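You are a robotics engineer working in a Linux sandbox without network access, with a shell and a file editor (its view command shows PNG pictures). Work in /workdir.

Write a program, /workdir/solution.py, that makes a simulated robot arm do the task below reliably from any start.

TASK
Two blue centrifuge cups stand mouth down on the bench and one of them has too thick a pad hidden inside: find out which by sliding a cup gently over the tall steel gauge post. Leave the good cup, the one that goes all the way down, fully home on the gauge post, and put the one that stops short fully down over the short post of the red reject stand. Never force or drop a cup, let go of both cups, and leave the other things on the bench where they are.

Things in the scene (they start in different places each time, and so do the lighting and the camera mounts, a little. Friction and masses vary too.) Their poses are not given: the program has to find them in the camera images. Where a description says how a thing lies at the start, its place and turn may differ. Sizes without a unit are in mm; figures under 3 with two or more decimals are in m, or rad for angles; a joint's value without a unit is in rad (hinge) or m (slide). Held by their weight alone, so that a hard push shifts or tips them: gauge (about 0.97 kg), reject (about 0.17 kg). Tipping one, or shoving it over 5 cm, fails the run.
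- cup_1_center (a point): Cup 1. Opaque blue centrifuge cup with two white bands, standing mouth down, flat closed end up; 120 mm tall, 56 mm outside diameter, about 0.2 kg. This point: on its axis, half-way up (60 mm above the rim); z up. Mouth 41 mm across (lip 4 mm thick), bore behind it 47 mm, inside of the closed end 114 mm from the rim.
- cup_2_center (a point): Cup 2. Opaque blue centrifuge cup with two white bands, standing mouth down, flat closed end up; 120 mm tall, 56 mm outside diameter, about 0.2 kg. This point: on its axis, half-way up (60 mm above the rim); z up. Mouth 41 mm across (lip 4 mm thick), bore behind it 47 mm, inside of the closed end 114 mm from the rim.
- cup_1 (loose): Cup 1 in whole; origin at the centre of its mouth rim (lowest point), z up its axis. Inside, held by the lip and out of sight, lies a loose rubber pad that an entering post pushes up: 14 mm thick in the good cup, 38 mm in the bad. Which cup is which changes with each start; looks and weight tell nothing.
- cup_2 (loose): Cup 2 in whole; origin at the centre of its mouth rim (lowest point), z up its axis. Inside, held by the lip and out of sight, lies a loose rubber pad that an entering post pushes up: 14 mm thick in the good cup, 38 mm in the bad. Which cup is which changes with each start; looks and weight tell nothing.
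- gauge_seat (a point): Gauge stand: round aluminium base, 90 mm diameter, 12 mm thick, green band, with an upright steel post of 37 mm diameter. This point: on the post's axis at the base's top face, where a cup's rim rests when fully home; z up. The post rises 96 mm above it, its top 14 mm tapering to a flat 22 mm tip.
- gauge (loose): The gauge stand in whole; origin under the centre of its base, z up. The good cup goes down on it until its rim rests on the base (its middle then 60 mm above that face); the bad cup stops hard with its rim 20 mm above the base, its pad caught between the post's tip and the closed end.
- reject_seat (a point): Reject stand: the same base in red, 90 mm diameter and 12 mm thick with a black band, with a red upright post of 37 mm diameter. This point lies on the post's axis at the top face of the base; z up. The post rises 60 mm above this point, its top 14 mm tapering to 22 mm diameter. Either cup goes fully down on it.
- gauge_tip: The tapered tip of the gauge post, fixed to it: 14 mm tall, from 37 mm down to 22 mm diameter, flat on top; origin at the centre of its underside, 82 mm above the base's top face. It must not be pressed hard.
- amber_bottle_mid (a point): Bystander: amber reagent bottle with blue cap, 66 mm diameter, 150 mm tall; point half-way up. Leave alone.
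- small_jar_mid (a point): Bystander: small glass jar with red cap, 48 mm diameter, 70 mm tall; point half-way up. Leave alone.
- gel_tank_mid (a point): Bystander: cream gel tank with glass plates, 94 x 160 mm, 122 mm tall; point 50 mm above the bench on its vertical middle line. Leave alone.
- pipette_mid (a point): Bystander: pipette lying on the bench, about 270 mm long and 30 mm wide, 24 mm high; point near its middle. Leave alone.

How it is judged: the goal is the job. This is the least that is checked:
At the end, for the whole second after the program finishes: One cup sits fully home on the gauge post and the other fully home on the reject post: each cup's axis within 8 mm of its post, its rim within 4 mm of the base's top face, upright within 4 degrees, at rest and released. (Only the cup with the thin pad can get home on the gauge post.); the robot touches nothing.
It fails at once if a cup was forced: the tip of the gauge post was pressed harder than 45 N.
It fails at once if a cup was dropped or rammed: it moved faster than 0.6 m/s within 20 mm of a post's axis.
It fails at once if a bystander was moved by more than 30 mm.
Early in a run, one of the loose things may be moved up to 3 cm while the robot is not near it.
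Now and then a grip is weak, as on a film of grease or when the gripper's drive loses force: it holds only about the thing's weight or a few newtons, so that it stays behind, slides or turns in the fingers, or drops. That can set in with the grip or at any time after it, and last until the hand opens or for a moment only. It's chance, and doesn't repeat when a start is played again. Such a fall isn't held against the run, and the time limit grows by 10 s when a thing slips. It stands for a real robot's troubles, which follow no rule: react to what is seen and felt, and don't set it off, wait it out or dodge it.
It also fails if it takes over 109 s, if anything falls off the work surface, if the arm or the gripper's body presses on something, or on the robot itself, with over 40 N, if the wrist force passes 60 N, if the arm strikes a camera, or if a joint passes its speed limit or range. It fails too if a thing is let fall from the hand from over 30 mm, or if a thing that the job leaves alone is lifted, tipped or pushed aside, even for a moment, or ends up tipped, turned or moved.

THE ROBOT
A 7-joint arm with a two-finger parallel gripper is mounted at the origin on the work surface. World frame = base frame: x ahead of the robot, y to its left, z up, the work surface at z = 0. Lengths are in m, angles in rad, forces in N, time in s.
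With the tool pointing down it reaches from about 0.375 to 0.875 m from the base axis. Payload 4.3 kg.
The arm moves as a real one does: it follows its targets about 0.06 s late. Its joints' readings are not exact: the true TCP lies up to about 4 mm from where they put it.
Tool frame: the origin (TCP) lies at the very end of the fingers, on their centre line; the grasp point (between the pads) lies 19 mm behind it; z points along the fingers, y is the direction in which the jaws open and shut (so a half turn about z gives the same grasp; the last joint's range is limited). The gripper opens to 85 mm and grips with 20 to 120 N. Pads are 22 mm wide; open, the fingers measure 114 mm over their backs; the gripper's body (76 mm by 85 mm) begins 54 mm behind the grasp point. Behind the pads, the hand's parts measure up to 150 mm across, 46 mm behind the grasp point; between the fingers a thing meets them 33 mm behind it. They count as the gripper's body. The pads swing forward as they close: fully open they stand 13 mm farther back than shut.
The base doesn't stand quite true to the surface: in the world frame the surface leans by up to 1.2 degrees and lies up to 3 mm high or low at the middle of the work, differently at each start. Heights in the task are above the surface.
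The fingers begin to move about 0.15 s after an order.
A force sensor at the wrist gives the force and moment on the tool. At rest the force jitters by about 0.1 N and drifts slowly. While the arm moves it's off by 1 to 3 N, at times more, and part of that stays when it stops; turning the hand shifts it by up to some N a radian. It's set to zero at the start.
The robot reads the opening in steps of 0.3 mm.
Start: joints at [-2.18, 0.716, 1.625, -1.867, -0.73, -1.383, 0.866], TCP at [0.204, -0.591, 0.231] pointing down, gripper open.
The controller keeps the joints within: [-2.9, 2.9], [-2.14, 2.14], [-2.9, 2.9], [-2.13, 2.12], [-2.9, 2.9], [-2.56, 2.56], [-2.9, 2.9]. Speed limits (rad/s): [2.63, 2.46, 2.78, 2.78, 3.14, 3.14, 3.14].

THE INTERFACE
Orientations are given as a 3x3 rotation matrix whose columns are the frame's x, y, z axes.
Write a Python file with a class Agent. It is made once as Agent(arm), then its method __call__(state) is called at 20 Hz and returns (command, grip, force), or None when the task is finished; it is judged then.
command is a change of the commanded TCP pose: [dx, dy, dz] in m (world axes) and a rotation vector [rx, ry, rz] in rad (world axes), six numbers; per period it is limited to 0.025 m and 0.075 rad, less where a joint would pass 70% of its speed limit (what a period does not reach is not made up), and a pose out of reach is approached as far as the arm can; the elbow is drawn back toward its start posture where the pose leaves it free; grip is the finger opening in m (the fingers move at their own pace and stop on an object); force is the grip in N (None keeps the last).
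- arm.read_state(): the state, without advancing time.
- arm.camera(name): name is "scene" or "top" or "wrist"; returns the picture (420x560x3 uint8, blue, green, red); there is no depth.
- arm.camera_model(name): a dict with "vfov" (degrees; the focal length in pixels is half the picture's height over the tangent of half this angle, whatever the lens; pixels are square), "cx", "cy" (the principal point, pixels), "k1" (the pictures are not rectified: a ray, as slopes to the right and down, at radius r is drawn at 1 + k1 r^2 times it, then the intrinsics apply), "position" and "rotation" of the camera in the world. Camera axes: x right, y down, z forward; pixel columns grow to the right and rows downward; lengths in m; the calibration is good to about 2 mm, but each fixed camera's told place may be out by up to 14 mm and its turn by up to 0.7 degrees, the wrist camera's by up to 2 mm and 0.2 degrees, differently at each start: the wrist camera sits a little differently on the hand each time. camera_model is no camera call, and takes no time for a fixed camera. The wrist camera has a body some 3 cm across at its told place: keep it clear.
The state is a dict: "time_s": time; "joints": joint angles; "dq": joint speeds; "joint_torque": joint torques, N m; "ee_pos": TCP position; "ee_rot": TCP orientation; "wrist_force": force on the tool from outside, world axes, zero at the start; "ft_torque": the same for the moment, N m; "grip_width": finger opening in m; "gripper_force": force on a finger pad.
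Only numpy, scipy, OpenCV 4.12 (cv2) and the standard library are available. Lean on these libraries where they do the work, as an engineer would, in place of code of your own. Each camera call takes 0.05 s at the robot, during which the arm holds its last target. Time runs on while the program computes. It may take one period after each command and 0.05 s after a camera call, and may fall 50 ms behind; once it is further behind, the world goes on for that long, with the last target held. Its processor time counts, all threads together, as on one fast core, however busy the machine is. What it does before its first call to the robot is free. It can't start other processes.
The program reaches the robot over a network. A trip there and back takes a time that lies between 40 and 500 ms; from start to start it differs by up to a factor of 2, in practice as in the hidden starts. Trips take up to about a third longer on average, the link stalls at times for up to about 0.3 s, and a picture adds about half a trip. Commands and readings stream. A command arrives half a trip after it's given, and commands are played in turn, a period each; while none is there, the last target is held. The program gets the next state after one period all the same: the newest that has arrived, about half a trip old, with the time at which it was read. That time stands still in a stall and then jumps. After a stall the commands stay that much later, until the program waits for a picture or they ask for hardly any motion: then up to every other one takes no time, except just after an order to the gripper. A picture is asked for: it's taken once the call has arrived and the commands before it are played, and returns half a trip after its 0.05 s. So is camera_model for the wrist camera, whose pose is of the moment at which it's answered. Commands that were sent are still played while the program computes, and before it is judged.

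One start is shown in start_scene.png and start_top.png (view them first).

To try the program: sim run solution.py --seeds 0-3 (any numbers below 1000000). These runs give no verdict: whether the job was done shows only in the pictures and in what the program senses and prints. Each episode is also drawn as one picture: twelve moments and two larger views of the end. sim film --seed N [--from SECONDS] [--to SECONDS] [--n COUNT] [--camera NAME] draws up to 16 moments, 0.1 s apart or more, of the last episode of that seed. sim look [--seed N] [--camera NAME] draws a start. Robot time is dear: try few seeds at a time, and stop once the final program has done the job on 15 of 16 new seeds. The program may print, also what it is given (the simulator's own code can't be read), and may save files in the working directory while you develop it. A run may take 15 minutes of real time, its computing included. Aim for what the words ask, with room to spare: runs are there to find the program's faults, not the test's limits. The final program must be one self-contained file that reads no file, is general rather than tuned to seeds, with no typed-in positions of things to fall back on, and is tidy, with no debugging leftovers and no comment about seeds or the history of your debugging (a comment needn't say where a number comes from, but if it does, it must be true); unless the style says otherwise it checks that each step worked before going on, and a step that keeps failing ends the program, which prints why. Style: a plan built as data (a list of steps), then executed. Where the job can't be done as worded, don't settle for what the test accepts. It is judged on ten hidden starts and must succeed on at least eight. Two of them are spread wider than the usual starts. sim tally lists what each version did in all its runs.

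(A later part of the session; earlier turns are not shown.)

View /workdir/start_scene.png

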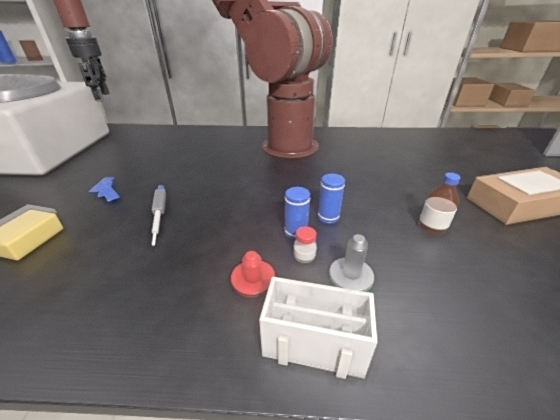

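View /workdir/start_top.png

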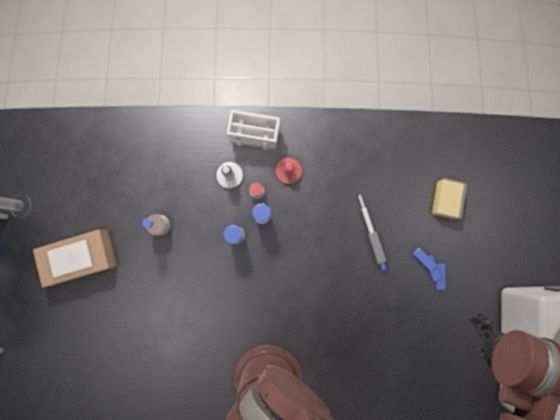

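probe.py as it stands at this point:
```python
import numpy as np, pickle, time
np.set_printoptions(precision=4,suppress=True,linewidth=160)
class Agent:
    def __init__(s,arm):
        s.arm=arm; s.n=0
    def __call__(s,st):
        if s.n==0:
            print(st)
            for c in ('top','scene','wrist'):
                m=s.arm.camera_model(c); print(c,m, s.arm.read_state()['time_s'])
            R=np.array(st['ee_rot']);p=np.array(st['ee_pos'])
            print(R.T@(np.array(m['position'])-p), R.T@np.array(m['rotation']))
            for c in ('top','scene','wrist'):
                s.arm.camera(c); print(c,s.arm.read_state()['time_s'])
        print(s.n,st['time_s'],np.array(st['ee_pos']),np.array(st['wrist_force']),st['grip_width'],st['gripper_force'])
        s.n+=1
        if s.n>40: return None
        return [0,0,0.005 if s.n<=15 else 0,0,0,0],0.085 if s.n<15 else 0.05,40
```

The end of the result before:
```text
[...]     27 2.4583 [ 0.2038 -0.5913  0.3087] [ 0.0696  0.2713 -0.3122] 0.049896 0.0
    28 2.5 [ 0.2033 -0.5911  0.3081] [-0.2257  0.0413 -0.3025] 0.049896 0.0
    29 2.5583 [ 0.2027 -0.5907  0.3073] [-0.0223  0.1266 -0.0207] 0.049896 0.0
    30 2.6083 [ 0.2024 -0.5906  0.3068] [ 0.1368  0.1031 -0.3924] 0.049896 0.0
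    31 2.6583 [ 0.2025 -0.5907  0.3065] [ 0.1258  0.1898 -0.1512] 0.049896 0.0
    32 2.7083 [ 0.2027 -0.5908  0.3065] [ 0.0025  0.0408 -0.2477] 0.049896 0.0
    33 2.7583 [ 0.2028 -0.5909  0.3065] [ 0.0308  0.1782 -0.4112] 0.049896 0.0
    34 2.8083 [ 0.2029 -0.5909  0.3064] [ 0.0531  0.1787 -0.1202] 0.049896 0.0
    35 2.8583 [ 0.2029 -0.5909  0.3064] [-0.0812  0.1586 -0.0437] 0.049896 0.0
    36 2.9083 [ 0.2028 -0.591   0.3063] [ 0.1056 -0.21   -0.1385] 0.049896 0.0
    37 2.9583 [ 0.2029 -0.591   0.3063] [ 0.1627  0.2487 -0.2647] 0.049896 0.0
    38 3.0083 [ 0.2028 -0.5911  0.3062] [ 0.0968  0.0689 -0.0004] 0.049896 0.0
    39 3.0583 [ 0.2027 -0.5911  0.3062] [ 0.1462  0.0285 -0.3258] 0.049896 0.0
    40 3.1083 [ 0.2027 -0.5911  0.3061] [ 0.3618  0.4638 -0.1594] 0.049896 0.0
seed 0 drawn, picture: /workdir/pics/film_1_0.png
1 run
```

```bash
cd /workdir; for s in $(seq 6 29); do sim look --seed $s --camera top >/dev/null; done; python3 -c "
import cv2,numpy as np
ids=[1,3,5,7,9,11]+list(range(15,39))
im=[cv2.imread(f'pics/look_{i}.png') for i in ids]
for k,i in enumerate(im): cv2.imwrite(f'dev/top_{k}.png',i)
c=[cv2.resize(i[100:320,120:420],None,fx=1.3,fy=1.3,interpolation=cv2.INTER_CUBIC) for i in im]
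cv2.imwrite('m1.png',np.vstack([np.hstack(c[k:k+5]) for k in range(5,30,5)]))
cv2.imwrite('m2.png',cv2.resize(im[2][100:320,120:420],None,fx=4,fy=4,interpolation=cv2.INTER_CUBIC))
"
```

View /workdir/m1.png

View /workdir/m2.png

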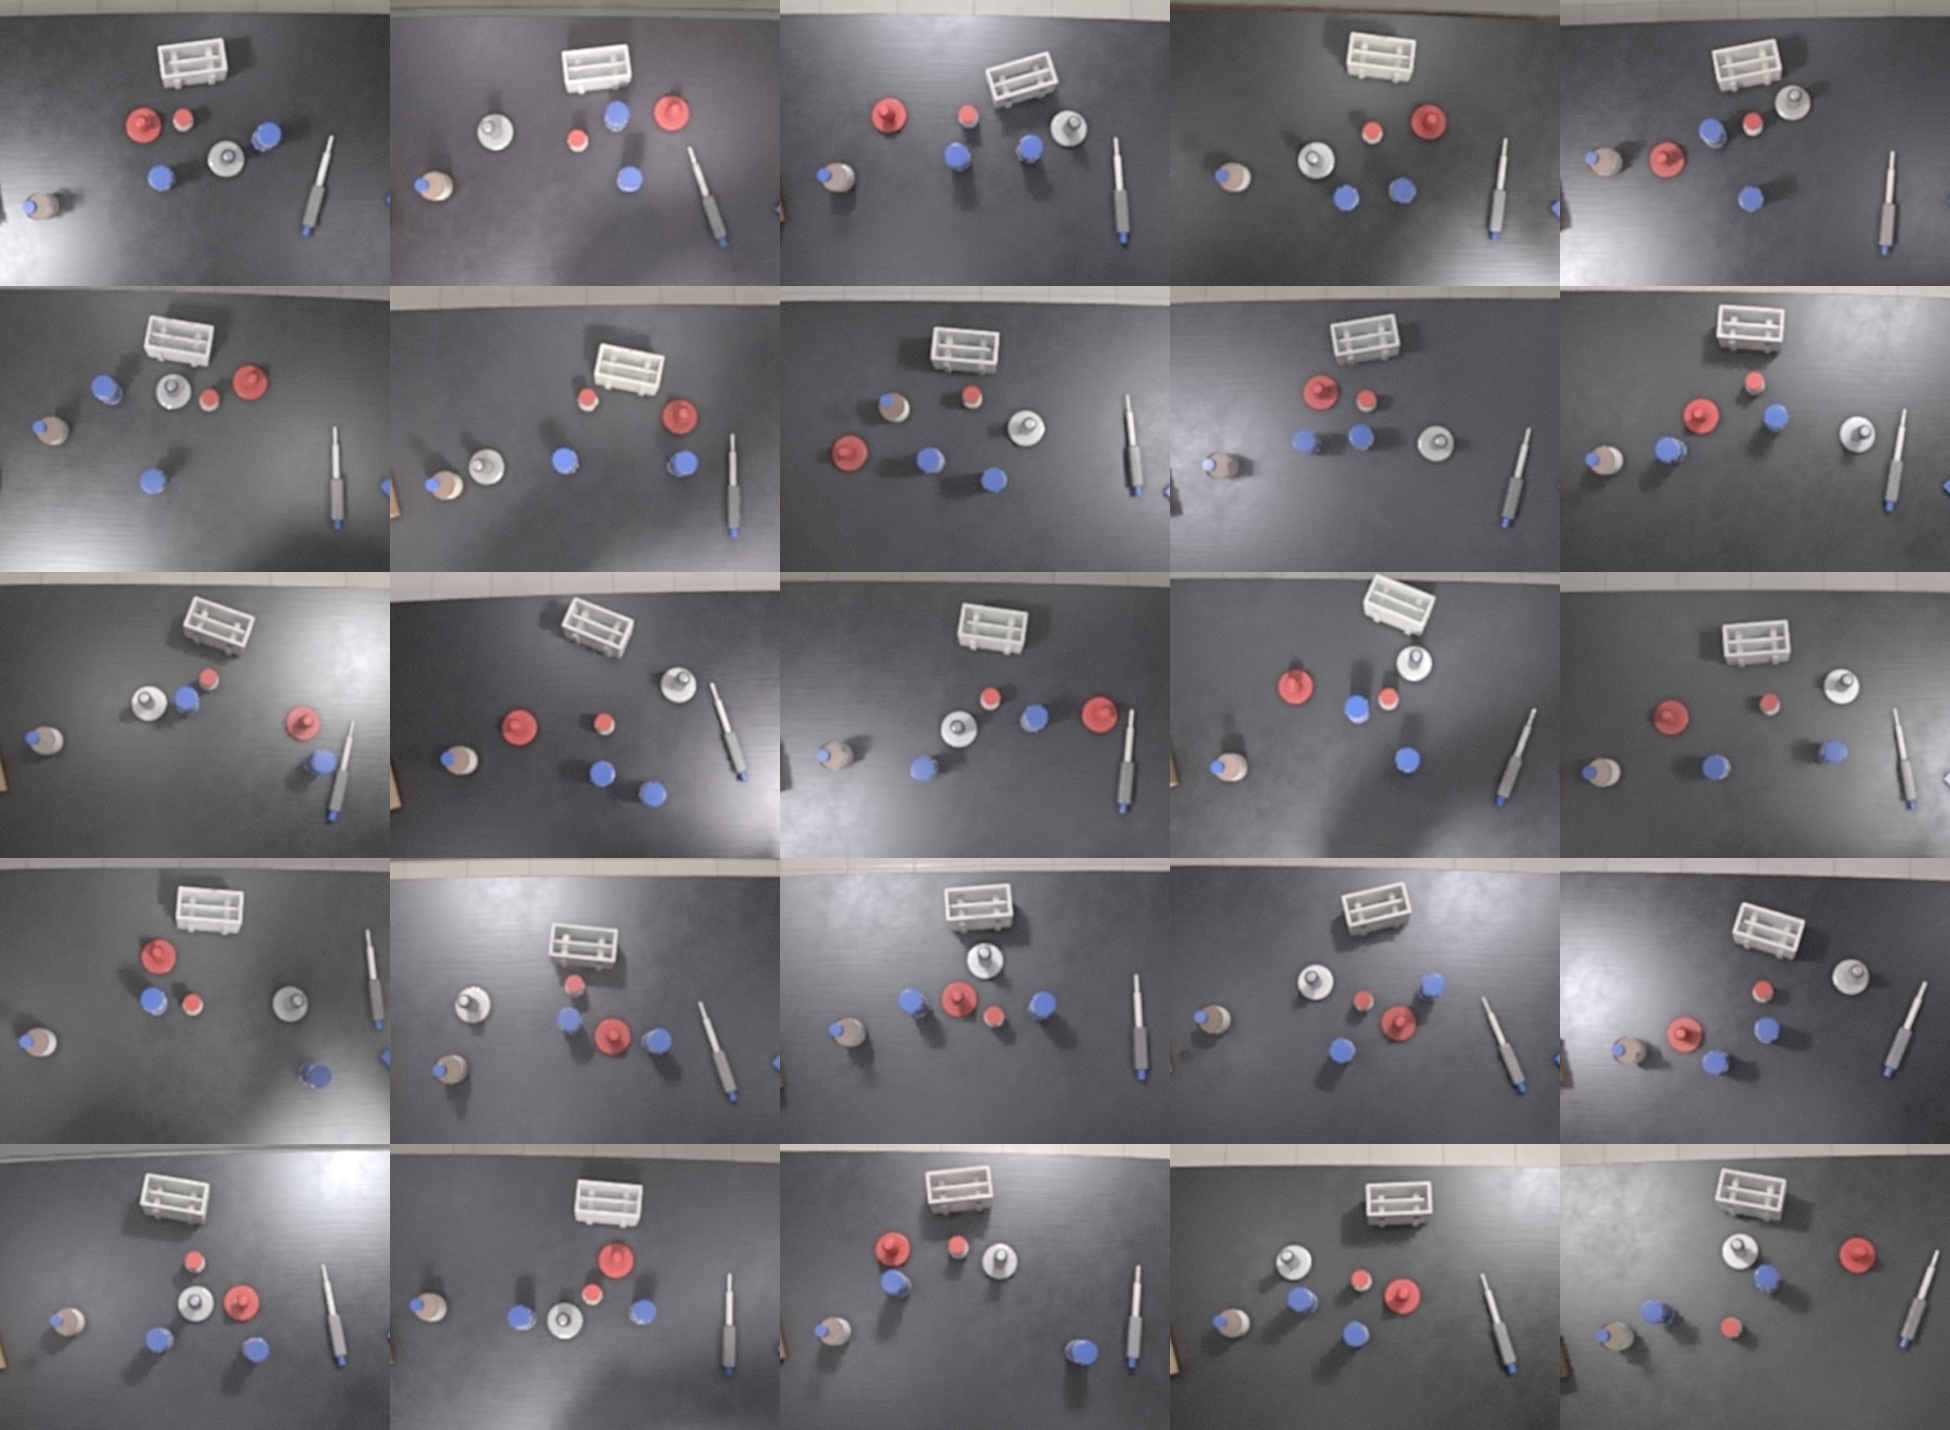

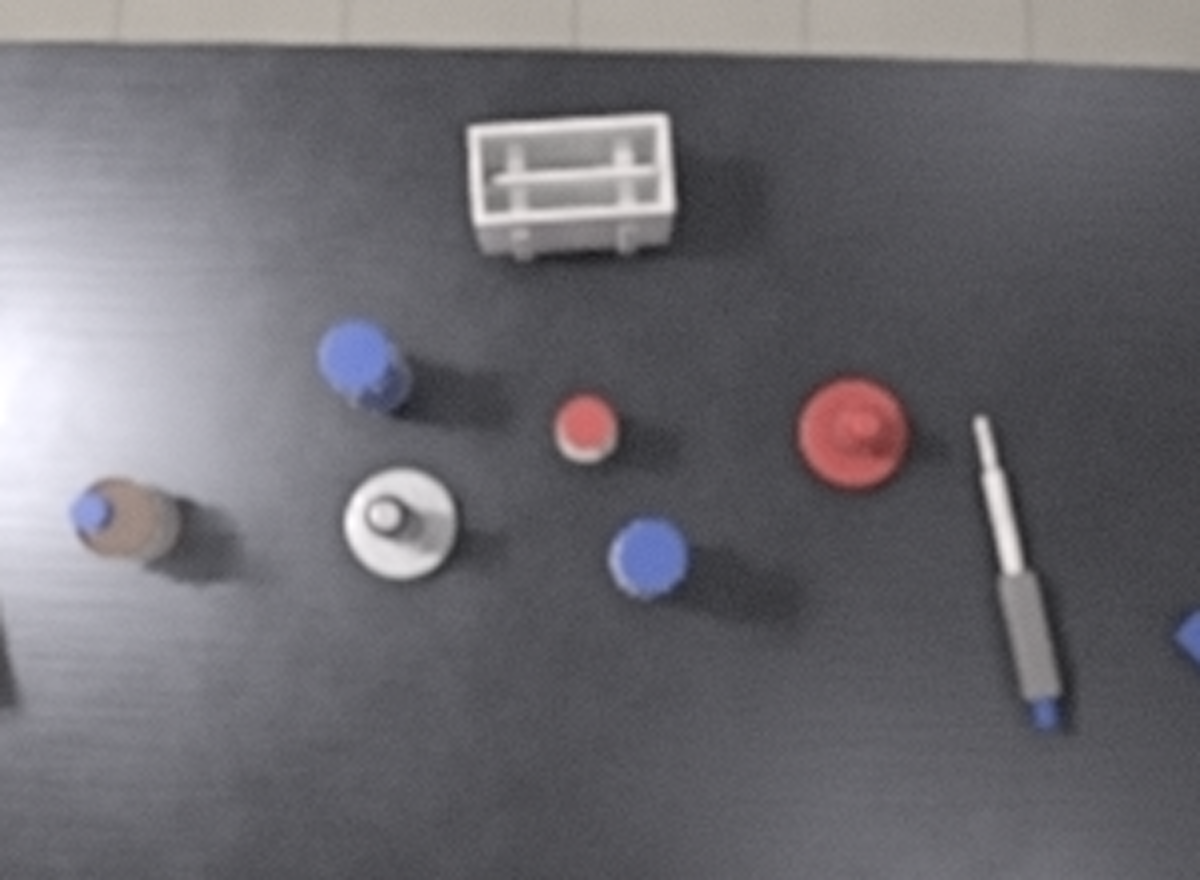

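```bash
cd /workdir; cat > dev/vis0.py <<'E'
import numpy as np, cv2
class View:
    def __init__(s,image,m):
        s.image=image; s.pos=np.array(m['position'],float); s.rot=np.array(m['rotation'],float)
        s.f=image.shape[0]/2/np.tan(np.radians(m['vfov'])/2); s.c=np.array([m['cx'],m['cy']]); s.k1=m['k1']
    def project(s,P):
        q=(P-s.pos)@s.rot; r=q[...,:2]/q[...,2:]
        return s.c+s.f*r*(1+s.k1*(r*r).sum(-1,keepdims=True))
CELL=0.003
XS=np.arange(0.2,1.0,CELL); YS=np.arange(-0.6,0.6,CELL)
def ortho(v,z):
    X,Y=np.meshgrid(XS,YS,indexing='ij')
    uv=v.project(np.dstack([X,Y,np.full_like(X,z)])).astype(np.float32)
    return cv2.remap(v.image,uv,None,cv2.INTER_LINEAR,borderMode=cv2.BORDER_REPLICATE).astype(np.float32)
def blue(i): return i[...,0]-np.maximum(i[...,1],i[...,2])
def red(i): return i[...,2]-np.maximum(i[...,1],i[...,0])
def pale(i): return np.minimum(np.minimum(i[...,0],i[...,1]),i[...,2])
def shift(a,d):
    return cv2.warpAffine(a,np.float32([[1,0,d[1]/CELL],[0,1,d[0]/CELL]]),a.shape[::-1],flags=cv2.INTER_LINEAR|cv2.WARP_INVERSE_MAP,borderMode=cv2.BORDER_REPLICATE)
def discs(f,r,n,m=0.005):
    A=np.arange(12)*np.pi/6
    st=np.stack([shift(f,(r-m)*d)-shift(f,(r+m)*d) for d in np.c_[np.cos(A),np.sin(A)]])
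    sc=st.mean(0)-0.7*st.std(0)
    out=[]
    for k in range(n):
        i,j=np.unravel_index(sc.argmax(),sc.shape); out.append((XS[i],YS[j],sc[i,j])); cv2.circle(sc,(int(j),int(i)),int(0.045/CELL),-99,-1)
    return np.array(out)
def coarse(v):
    hi=ortho(v,0.12); lo=ortho(v,0.012)
    return dict(cup=discs(blue(hi),0.028,3),reject=discs(red(lo),0.045,2),gauge=discs(pale(lo),0.045,2))
E
cat > dev/t0.py <<'E'
from vis0 import *
import time
np.set_printoptions(precision=3,suppress=True,linewidth=200)
m={'vfov': 60.29660326950269, 'cx': 279.27908458816256, 'cy': 212.1415255251884, 'k1': -0.09370807764360176, 'position': [ 0.452 , -0.0396,  1.2216], 'rotation': [[-0.013 , -0.9934,  0.1144],[-0.9999,  0.0141,  0.0082],[-0.0097, -0.1143, -0.9934]]}
for k in range(30):
    t=time.time(); c=coarse(View(cv2.imread(f'top_{k}.png'),m)); print(k,*[c[n].ravel().round(2).tolist() for n in c],round(time.time()-t,3))
E
cd dev; python3 t0.py
```

```text
0 [0.43, 0.21, 30.15, 0.37, -0.2, 28.2, 0.38, -0.53, 12.73] [0.57, -0.13, 48.09, 0.52, 0.39, 3.11] [0.73, 0.04, 86.65, 0.57, -0.13, 26.65] 0.151
1 [0.46, 0.06, 37.76, 0.61, -0.22, 25.24, 0.39, -0.53, 12.02] [0.61, 0.16, 54.86, 0.56, 0.42, 4.89] [0.68, -0.1, 82.19, 0.61, 0.16, 27.71] 0.158
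2 [0.5, -0.04, 33.96, 0.66, 0.19, 29.75, 0.37, -0.51, 11.87] [0.6, -0.21, 42.91, 0.53, 0.39, 3.03] [0.53, 0.17, 100.75, 0.6, -0.21, 32.27] 0.158
3 [0.46, 0.0, 29.43, 0.41, -0.19, 26.83, 0.38, -0.55, 10.71] [0.62, 0.08, 44.74, 0.45, 0.54, 4.03] [0.55, -0.12, 99.01, 0.62, 0.08, 26.83] 0.159
4 [0.52, 0.03, 37.18, 0.65, 0.23, 24.83, 0.36, -0.54, 13.8] [0.63, -0.13, 47.61, 0.42, 0.55, 4.7] [0.71, 0.04, 108.41, 0.63, -0.13, 30.13] 0.172
5 [0.51, 0.08, 37.37, 0.61, -0.18, 30.18, 0.39, -0.53, 13.37] [0.65, 0.14, 47.04, 0.44, 0.39, 2.77] [0.56, -0.08, 99.46, 0.65, 0.14, 38.41] 0.163
6 [0.5, -0.11, 35.22, 0.66, -0.08, 29.38, 0.37, -0.53, 12.06] [0.68, -0.22, 51.6, 0.49, 0.38, 4.59] [0.63, 0.24, 89.44, 0.68, -0.22, 28.99] 0.162
7 [0.58, -0.13, 35.61, 0.56, 0.04, 34.84, 0.36, -0.55, 12.82] [0.68, 0.23, 49.03, 0.64, 0.03, 3.68] [0.64, -0.24, 96.98, 0.68, 0.23, 26.68] 0.169
8 [0.46, 0.05, 34.78, 0.48, -0.09, 28.98, 0.37, -0.51, 15.97] [0.65, -0.16, 41.28, 0.43, 0.59, 2.63] [0.56, 0.13, 103.17, 0.65, -0.16, 27.93] 0.139
9 [0.46, 0.01, 31.08, 0.62, 0.11, 26.93, 0.39, -0.53, 10.2] [0.56, 0.23, 42.54, 0.55, 0.39, 4.18] [0.71, -0.1, 81.54, 0.56, 0.23, 24.36] 0.132
10 [0.46, 0.1, 32.42, 0.7, 0.22, 27.35, 0.39, -0.51, 12.47] [0.72, -0.14, 44.02, 0.6, 0.37, 4.01] [0.7, 0.06, 85.86, 0.72, -0.14, 21.59] 0.137
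11 [0.52, 0.05, 39.85, 0.51, -0.24, 33.37, 0.38, -0.55, 15.77] [0.63, -0.24, 43.88, 0.41, 0.54, 5.25] [0.51, 0.26, 86.38, 0.63, -0.24, 19.4] 0.127
12 [0.47, -0.04, 34.3, 0.52, 0.11, 29.95, 0.37, -0.52, 12.71] [0.54, 0.33, 38.66, 0.6, -0.13, 2.4] [0.6, -0.13, 103.51, 0.54, 0.33, 31.0] 0.128
13 [0.57, 0.01, 29.51, 0.56, 0.14, 26.25, 0.39, -0.53, 10.63] [0.7, 0.12, 42.05, 0.66, -0.01, 4.13] [0.56, -0.18, 87.89, 0.7, 0.12, 15.79] 0.126
14 [0.62, -0.05, 34.9, 0.54, 0.21, 29.68, 0.38, -0.52, 14.29] [0.64, 0.14, 48.89, 0.7, -0.02, 2.66] [0.58, -0.26, 89.05, 0.64, 0.14, 29.29] 0.129
15 [0.63, 0.02, 33.41, 0.47, -0.3, 28.1, 0.38, -0.54, 14.25] [0.58, -0.28, 36.67, 0.44, 0.55, 4.07] [0.64, 0.12, 93.88, 0.54, 0.39, 12.75] 0.136
16 [0.45, -0.04, 37.52, 0.4, -0.16, 36.04, 0.37, -0.56, 9.12] [0.57, 0.17, 46.91, 0.45, 0.55, 4.09] [0.68, -0.24, 99.18, 0.57, 0.17, 39.53] 0.128
17 [0.58, -0.14, 28.64, 0.46, 0.12, 28.2, 0.37, -0.55, 11.08] [0.6, -0.32, 45.88, 0.43, 0.55, 3.63] [0.57, 0.05, 96.52, 0.6, -0.32, 33.47] 0.12
18 [0.61, 0.02, 39.79, 0.48, -0.1, 38.25, 0.39, -0.54, 15.32] [0.68, 0.18, 47.83, 0.65, -0.03, 5.82] [0.74, -0.13, 113.16, 0.68, 0.19, 28.24] 0.13
19 [0.46, 0.1, 28.63, 0.5, -0.19, 26.12, 0.37, -0.52, 8.69] [0.6, 0.22, 35.91, 0.46, 0.39, 2.18] [0.67, -0.22, 95.89, 0.6, 0.22, 19.8] 0.133
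20 [0.59, 0.1, 34.95, 0.41, -0.29, 16.66, 0.39, -0.51, 16.63] [0.72, 0.1, 45.66, 0.6, 0.04, 3.68] [0.59, -0.24, 66.17, 0.72, 0.1, 22.08] 0.133
21 [0.55, 0.04, 27.31, 0.49, -0.18, 26.7, 0.38, -0.52, 11.01] [0.51, -0.07, 43.44, 0.6, 0.3, 3.55] [0.59, 0.3, 69.07, 0.51, -0.07, 22.42] 0.132
22 [0.58, -0.16, 32.61, 0.59, 0.15, 31.68, 0.38, -0.56, 12.18] [0.61, 0.05, 44.94, 0.41, 0.55, 3.66] [0.71, -0.02, 99.83, 0.83, -0.06, 19.16] 0.152
23 [0.47, 0.06, 34.62, 0.62, -0.16, 28.11, 0.38, -0.52, 13.37] [0.54, -0.08, 39.42, 0.55, 0.39, 3.57] [0.65, 0.13, 110.2, 0.54, -0.08, 14.65] 0.138
24 [0.52, -0.03, 30.88, 0.44, 0.09, 30.41, 0.36, -0.54, 10.93] [0.52, 0.19, 41.95, 0.43, 0.55, 4.61] [0.66, -0.25, 88.72, 0.76, -0.06, 12.89] 0.151
25 [0.44, -0.14, 31.76, 0.46, 0.09, 29.3, 0.41, -0.53, 12.92] [0.56, -0.12, 47.06, 0.43, 0.55, 4.05] [0.56, 0.0, 95.99, 0.56, -0.12, 29.66] 0.133
26 [0.53, -0.14, 31.07, 0.52, 0.16, 29.93, 0.38, -0.52, 8.94] [0.67, -0.08, 50.39, 0.44, 0.55, 4.22] [0.52, 0.06, 90.12, 0.67, -0.08, 24.9] 0.133
27 [0.43, -0.26, 30.5, 0.6, 0.2, 28.46, 0.38, -0.54, 13.63] [0.7, 0.22, 49.44, 0.45, 0.55, 5.4] [0.67, -0.06, 89.8, 0.7, 0.22, 24.39] 0.137
28 [0.48, 0.02, 33.29, 0.56, 0.16, 26.32, 0.36, -0.55, 13.74] [0.58, -0.09, 48.99, 0.41, 0.54, 4.3] [0.67, 0.19, 94.35, 0.58, -0.09, 31.76] 0.13
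29 [0.61, -0.03, 30.4, 0.53, 0.24, 25.65, 0.38, -0.57, 10.03] [0.68, -0.27, 46.55, 0.4, 0.54, 3.87] [0.7, 0.04, 95.31, 0.68, -0.27, 26.29] 0.146
```

```bash
cd /workdir; (cat dev/vis0.py; cat <<'E'
import pickle,os
from scipy.spatial.transform import Rotation as Rot
np.set_printoptions(precision=4,suppress=True,linewidth=160)
def down(psi):
    c,s=np.cos(psi),np.sin(psi); return np.array([[c,s,0],[s,-c,0],[0,0,-1.]])
class Agent:
    def __init__(s,arm):
        s.arm=arm; s.g=None; s.log=[]; s.shots=[]; s.grip=0.085; s.force=40
    def __call__(s,st):
        s.st=st
        if s.g is None:
            s.p=np.array(st['ee_pos']); s.R=np.array(st['ee_rot']); s.g=s.main()
        c=next(s.g,None)
        s.log.append((dict(st),s.p.copy()))
        if c is None:
            k=len([f for f in os.listdir('/workdir/dev') if f.startswith('data')])
            pickle.dump((s.log,s.shots),open(f'/workdir/dev/data{k}.pkl','wb')); return None
        return c,s.grip,s.force
    def move(s,p,R=None,v=0.3):
        R=s.R if R is None else R
        d=np.array(p)-s.p; w=Rot.from_matrix(R@s.R.T).as_rotvec()
        T=max(1.875*np.linalg.norm(d)/v,1.875*np.linalg.norm(w)/1.1,np.sqrt(5.77*np.linalg.norm(d)/0.8))
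        n=max(2,int(np.ceil(T/0.05))); t=np.linspace(0,1,n+1); u=np.diff(10*t**3-15*t**4+6*t**5)
        for a in u:
            s.p=s.p+a*d; yield np.r_[a*d,a*w]
        s.R=R
    def wait(s,T):
        for _ in range(int(T/0.05)): yield np.zeros(6)
    def shot(s,name,tag):
        im=s.arm.camera(name); m=s.arm.camera_model(name); st=s.arm.read_state()
        s.shots.append((tag,im,m,dict(st)))
        if name=='wrist':
            R=st['ee_rot']; print(tag,st['time_s'],s.p-st['ee_pos'],R.T@(m['position']-st['ee_pos']),st['joints'],st['wrist_force'])
        return View(im,m)
    def main(s):
        c=coarse(s.shot('top','top')); s.shot('scene','scene'); print(c)
        yield from s.move(s.p+[0,0,0.03])
        for name,xy in [('cup0',c['cup'][0]),('gauge',c['gauge'][0]),('reject',c['reject'][0]),('cup1',c['cup'][1])]:
            for dpsi in ([0,1.3,-1.3] if name in('gauge',) else [0]):
                psi=np.arctan2(xy[1],xy[0])+dpsi; R=down(psi)
                yield from s.move(np.r_[xy[:2],0.25]-(0 if 'cup' in name else 0.055)*R[:,0],R)
                yield from s.wait(0.6); s.shot('wrist',name)
        yield from s.move(np.r_[s.p[:2],0.18]); yield from s.wait(0.6); s.shot('wrist','cup1')
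        s.shot('top','top'); s.shot('scene','scene')
E
) > probe.py; sim run probe.py --seeds 0-1
```

```text
seed 0: ran (28.29 s)
  peaks (forces smoothed over 0.04 s; joint_speed as a share of its limit): {'wrist_N': 7.08, 'joint_speed': 0.85}
  printed:
    {'cup': array([[ 0.431 ,  0.207 , 30.3543],
           [ 0.374 , -0.204 , 28.0769],
           [ 0.377 , -0.534 , 12.6938]]), 'reject': array([[ 0.566 , -0.132 , 47.8345],
           [ 0.521 ,  0.387 ,  3.332 ]]), 'gauge': array([[ 0.728 ,  0.036 , 85.732 ],
           [ 0.566 , -0.132 , 26.9616]])}
    cup0 7.3667 [0.0091 0.0288 0.0025] [ 0.0788 -0.026  -0.1419] [ 0.2139  0.2039  0.3504 -1.9768 -0.0797 -0.9884  0.216 ] [-0.6842 -0.1221 -0.347 ]
    gauge 10.4167 [0.0095 0.0321 0.0032] [ 0.0788 -0.0259 -0.142 ] [-0.5322  0.5637  0.9517 -1.5711 -0.469  -1.2695  0.5095] [-0.8054 -0.3062  0.2169]
    gauge 13.75 [0.0087 0.0293 0.0021] [ 0.0788 -0.0259 -0.1419] [-0.8158  0.8093  1.4839 -1.5507 -0.8146 -1.5332 -0.6066] [-1.1479 -0.7347  0.0847]
    gauge 19.325 [0.0089 0.0286 0.0025] [ 0.0787 -0.026  -0.142 ] [-0.6212  0.7263  1.3239 -1.5365 -0.6947 -1.4265  2.05  ] [ 0.0753  0.2617 -0.1767]
    reject 22.2083 [0.0091 0.029  0.0024] [ 0.0788 -0.0259 -0.1419] [-1.4834  0.5844  1.9154 -2.1169 -0.5584 -1.3016  0.9551] [-0.4547  0.0108 -0.2025]
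    cup1 24.4 [0.0031 0.0249 0.0031] [ 0.0788 -0.0259 -0.1419] [-1.0968  0.0965  0.7659 -2.126  -0.0762 -0.9625  0.2608] [-0.2385 -0.2334 -0.0349]
    cup1 26.2333 [0.0025 0.0257 0.0014] [ 0.0788 -0.026  -0.1419] [-0.7259  0.2637  0.3459 -2.1239 -0.1222 -0.7851  0.2456] [-0.4868 -0.2725 -0.04  ]
seed 1: ran (28.02 s, 0.05 s of it while the program computed)
  peaks (forces smoothed over 0.04 s; joint_speed as a share of its limit): {'wrist_N': 7.33, 'joint_speed': 0.86}
  printed:
    {'cup': array([[ 0.443 ,  0.087 , 36.9598],
           [ 0.602 , -0.195 , 24.9583],
           [ 0.365 , -0.513 , 11.7396]]), 'reject': array([[ 0.599 ,  0.189 , 53.8098],
           [ 0.545 ,  0.453 ,  5.0873]]), 'gauge': array([[ 0.671 , -0.072 , 82.3379],
           [ 0.599 ,  0.189 , 28.6969]])}
    cup0 6.4 [0.0091 0.0228 0.0022] [ 0.0788 -0.026  -0.142 ] [-0.1843  0.1376  0.5176 -2.0656 -0.0792 -0.97    0.2299] [-0.2135  0.4978  0.2501]
    gauge 8.7833 [0.0089 0.025  0.0026] [ 0.0787 -0.0258 -0.142 ] [-0.7117  0.4549  0.9255 -1.7199 -0.3849 -1.1761  0.4784] [ 0.3076  0.6386 -0.1947]
    gauge 11.975 [0.0089 0.023  0.002 ] [ 0.0788 -0.0259 -0.142 ] [-1.0743  0.7171  1.5313 -1.7276 -0.7321 -1.4371 -0.5725] [-0.169   0.4659 -0.2676]
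    gauge 17.3417 [0.009  0.0227 0.0022] [ 0.0788 -0.0259 -0.1419] [-0.8617  0.6278  1.3694 -1.7109 -0.6208 -1.3325  2.0807] [-0.1512  0.1986 -0.2103]
    reject 21.2333 [0.0096 0.0236 0.0025] [ 0.0788 -0.026  -0.142 ] [-0.8473  0.6998  1.8864 -2.0379 -0.6593 -1.4124  0.9992] [0.2662 0.3894 0.0398]
    cup1 24.5167 [0.0097 0.0249 0.0019] [ 0.0788 -0.026  -0.142 ] [-1.2892  0.7342  1.6526 -1.8113 -0.7293 -1.4555  0.8678] [ 0.1374  0.7012 -0.1288]
    cup1 26.1833 [0.0091 0.0222 0.0021] [ 0.0788 -0.0259 -0.142 ] [-1.2475  0.8091  1.5642 -1.8949 -0.8272 -1.352   0.9159] [ 0.3713  0.5417 -0.2766]
seed 0 drawn, picture: /workdir/pics/film_3_0.png
seed 1 drawn, picture: /workdir/pics/film_3_1.png
2 run
```

```bash
cd /workdir; python3 -c "
import cv2,numpy as np,pickle
np.set_printoptions(precision=3,suppress=True,linewidth=200)
for k in (0,1):
    log,sh=pickle.load(open(f'dev/data{k}.pkl','rb'))
    im=[s[1] for s in sh[2:]]
    cv2.imwrite(f'm{k+1}.png',np.vstack([np.hstack(im[i:i+3]) for i in (0,3,6)]))
log,sh=pickle.load(open(f'dev/data0.pkl','rb'))
for st,p in log[10:130:3]: print(round(st['time_s'],2),p,st['ee_pos'],st['joints'],st['dq'])
"
```

View /workdir/m1.png

View /workdir/m2.png

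View /workdir/pics/film_3_0.png

```text
1.08 [ 0.203 -0.591  0.261] [ 0.204 -0.589  0.244] [-2.185  0.701  1.639 -1.851 -0.709 -1.404  0.854] [-0.067 -0.145  0.153  0.188  0.201 -0.197 -0.094]
1.23 [ 0.204 -0.59   0.261] [ 0.206 -0.592  0.263] [-2.195  0.68   1.659 -1.824 -0.689 -1.425  0.843] [-0.044 -0.097  0.07   0.109  0.054 -0.063 -0.036]
1.38 [ 0.204 -0.589  0.261] [ 0.205 -0.593  0.266] [-2.197  0.676  1.661 -1.82  -0.687 -1.427  0.841] [-0.001  0.011 -0.001  0.     0.    -0.001 -0.002]
1.53 [ 0.205 -0.585  0.261] [ 0.205 -0.593  0.264] [-2.197  0.679  1.66  -1.821 -0.687 -1.427  0.841] [-0.001  0.017 -0.011 -0.029  0.     0.    -0.003]
1.68 [ 0.207 -0.578  0.261] [ 0.204 -0.589  0.262] [-2.198  0.68   1.659 -1.828 -0.685 -1.427  0.84 ] [-0.008  0.     0.    -0.064  0.03  -0.    -0.006]
1.83 [ 0.21  -0.568  0.261] [ 0.203 -0.584  0.259] [-2.202  0.679  1.662 -1.841 -0.68  -1.423  0.839] [-0.043 -0.027  0.062 -0.092  0.04   0.069 -0.01 ]
1.98 [ 0.214 -0.554  0.26 ] [ 0.206 -0.579  0.26 ] [-2.209  0.67   1.677 -1.857 -0.672 -1.413  0.837] [-0.061 -0.084  0.13  -0.14   0.066  0.069 -0.015]
2.13 [ 0.219 -0.537  0.26 ] [ 0.21  -0.568  0.261] [-2.22   0.655  1.699 -1.884 -0.66  -1.4    0.834] [-0.084 -0.104  0.152 -0.201  0.093  0.097 -0.022]
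2.28 [ 0.225 -0.516  0.26 ] [ 0.213 -0.555  0.261] [-2.235  0.639  1.725 -1.918 -0.643 -1.384  0.83 ] [-0.11  -0.115  0.211 -0.253  0.126  0.121 -0.028]
2.42 [ 0.232 -0.491  0.26 ] [ 0.218 -0.539  0.26 ] [-2.252  0.621  1.76  -1.957 -0.623 -1.365  0.826] [-0.133 -0.139  0.283 -0.299  0.159  0.144 -0.034]
2.58 [ 0.24  -0.463  0.259] [ 0.225 -0.517  0.26 ] [-2.275  0.597  1.811 -2.008 -0.595 -1.34   0.82 ] [-0.159 -0.168  0.36  -0.342  0.198  0.17  -0.041]
2.73 [ 0.249 -0.431  0.259] [ 0.231 -0.494  0.26 ] [-2.299  0.571  1.868 -2.059 -0.564 -1.314  0.813] [-0.179 -0.199  0.435 -0.37   0.249  0.204 -0.06 ]
2.88 [ 0.259 -0.396  0.258] [ 0.241 -0.463  0.259] [-2.328  0.526  1.934 -2.117 -0.511 -1.266  0.781] [-0.16  -0.576  0.169 -0.33   0.627  0.651 -0.916]
3.03 [ 0.27  -0.358  0.258] [ 0.259 -0.436  0.255] [-2.301  0.327  1.788 -2.126 -0.306 -1.086  0.526] [ 0.737 -1.93  -2.074 -0.021  1.666  1.067 -1.876]
3.18 [ 0.281 -0.319  0.257] [ 0.242 -0.42   0.264] [-2.107  0.106  1.447 -2.126 -0.151 -1.015  0.314] [ 1.675 -0.749 -2.123 -0.     0.453  0.176 -1.046]
3.33 [ 0.293 -0.277  0.257] [ 0.257 -0.388  0.263] [-1.838  0.07   1.157 -2.126 -0.101 -0.992  0.184] [ 1.868  0.024 -1.857 -0.     0.29   0.11  -0.707]
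3.48 [ 0.305 -0.235  0.256] [ 0.27  -0.349  0.257] [-1.556  0.071  0.884 -2.126 -0.068 -0.981  0.096] [ 1.862 -0.003 -1.735 -0.     0.151  0.058 -0.472]
3.63 [ 0.317 -0.192  0.255] [ 0.282 -0.31   0.255] [-1.279  0.069  0.643 -2.127 -0.049 -0.973  0.039] [ 1.838 -0.026 -1.486 -0.     0.118  0.044 -0.292]
3.77 [ 0.33  -0.149  0.255] [ 0.294 -0.27   0.255] [-1.021  0.066  0.447 -2.126 -0.034 -0.968  0.008] [ 1.794 -0.008 -1.269 -0.     0.094  0.036 -0.135]
3.93 [ 0.342 -0.106  0.254] [ 0.307 -0.224  0.254] [-0.749  0.066  0.271 -2.126 -0.021 -0.963 -0.001] [ 1.628  0.    -0.955  0.     0.074  0.029 -0.   ]
4.08 [ 0.353 -0.065  0.254] [ 0.32  -0.183  0.254] [-0.532  0.066  0.155 -2.126 -0.011 -0.959  0.005] [ 1.433 -0.001 -0.677 -0.     0.057  0.023  0.117]
4.22 [ 0.365 -0.025  0.253] [ 0.332 -0.14   0.254] [-0.336  0.067  0.077 -2.126 -0.004 -0.956  0.027] [ 1.165  0.02  -0.366  0.     0.035  0.017  0.175]
4.38 [0.375 0.012 0.253] [ 0.344 -0.095  0.253] [-0.178  0.071  0.045 -2.126 -0.001 -0.954  0.058] [ 0.829  0.021 -0.035 -0.     0.006  0.01   0.206]
4.53 [0.385 0.047 0.252] [ 0.353 -0.056  0.252] [-0.078  0.073  0.056 -2.126 -0.001 -0.953  0.089] [ 0.51   0.014  0.205  0.001 -0.001  0.003  0.209]
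4.68 [0.394 0.079 0.252] [ 0.363 -0.018  0.251] [-0.019  0.076  0.105 -2.126 -0.001 -0.953  0.119] [ 0.318  0.029  0.382  0.001 -0.001  0.001  0.185]
4.83 [0.403 0.107 0.251] [0.369 0.015 0.248] [ 0.025  0.083  0.153 -2.124 -0.006 -0.953  0.143] [ 0.297  0.075  0.297  0.06  -0.052 -0.001  0.151]
4.98 [0.41  0.132 0.251] [0.382 0.048 0.249] [ 0.07   0.099  0.196 -2.104 -0.017 -0.953  0.166] [ 0.278  0.13   0.246  0.177 -0.087 -0.     0.125]
5.13 [0.416 0.153 0.251] [0.394 0.078 0.249] [ 0.109  0.12   0.231 -2.078 -0.028 -0.957  0.182] [ 0.23   0.139  0.225  0.157 -0.07  -0.06   0.09 ]
5.28 [0.421 0.171 0.25 ] [0.4   0.103 0.248] [ 0.139  0.139  0.262 -2.057 -0.039 -0.964  0.194] [ 0.175  0.116  0.187  0.13  -0.072 -0.036  0.065]
5.43 [0.425 0.184 0.25 ] [0.406 0.124 0.248] [ 0.162  0.156  0.287 -2.037 -0.049 -0.969  0.202] [ 0.133  0.1    0.152  0.131 -0.063 -0.038  0.045]
5.58 [0.427 0.194 0.25 ] [0.412 0.142 0.248] [ 0.18   0.17   0.308 -2.019 -0.058 -0.975  0.208] [ 0.101  0.089  0.121  0.113 -0.057 -0.034  0.03 ]
5.73 [0.429 0.201 0.25 ] [0.416 0.155 0.248] [ 0.193  0.182  0.324 -2.004 -0.066 -0.979  0.211] [ 0.075  0.072  0.09   0.088 -0.045 -0.028  0.019]
5.88 [0.43  0.205 0.25 ] [0.418 0.165 0.248] [ 0.202  0.191  0.335 -1.993 -0.071 -0.983  0.213] [ 0.052  0.053  0.064  0.067 -0.034 -0.022  0.012]
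6.03 [0.431 0.207 0.25 ] [0.42  0.172 0.248] [ 0.208  0.198  0.343 -1.984 -0.076 -0.986  0.215] [ 0.032  0.033  0.04   0.042 -0.022 -0.014  0.007]
6.17 [0.431 0.207 0.25 ] [0.421 0.176 0.248] [ 0.212  0.201  0.347 -1.98  -0.078 -0.987  0.216] [ 0.017  0.018  0.021  0.023 -0.013 -0.009  0.004]
6.33 [0.431 0.207 0.25 ] [0.422 0.178 0.248] [ 0.213  0.203  0.349 -1.977 -0.079 -0.988  0.216] [ 0.006  0.006  0.006  0.007 -0.004 -0.003  0.001]
6.47 [0.431 0.207 0.25 ] [0.422 0.178 0.248] [ 0.214  0.203  0.35  -1.977 -0.08  -0.988  0.216] [-0.     0.     0.    -0.    -0.     0.     0.001]
6.63 [0.431 0.207 0.25 ] [0.422 0.178 0.248] [ 0.214  0.203  0.35  -1.977 -0.08  -0.988  0.216] [ 0.    -0.    -0.     0.     0.    -0.     0.001]
6.78 [0.431 0.207 0.25 ] [0.422 0.178 0.248] [ 0.214  0.203  0.35  -1.977 -0.08  -0.988  0.216] [-0.    -0.001  0.     0.001  0.001 -0.     0.   ]
7.46 [0.432 0.206 0.25 ] [0.422 0.178 0.248] [ 0.214  0.204  0.35  -1.977 -0.08  -0.988  0.216] [-0. -0. -0.  0.  0. -0.  0.]
```

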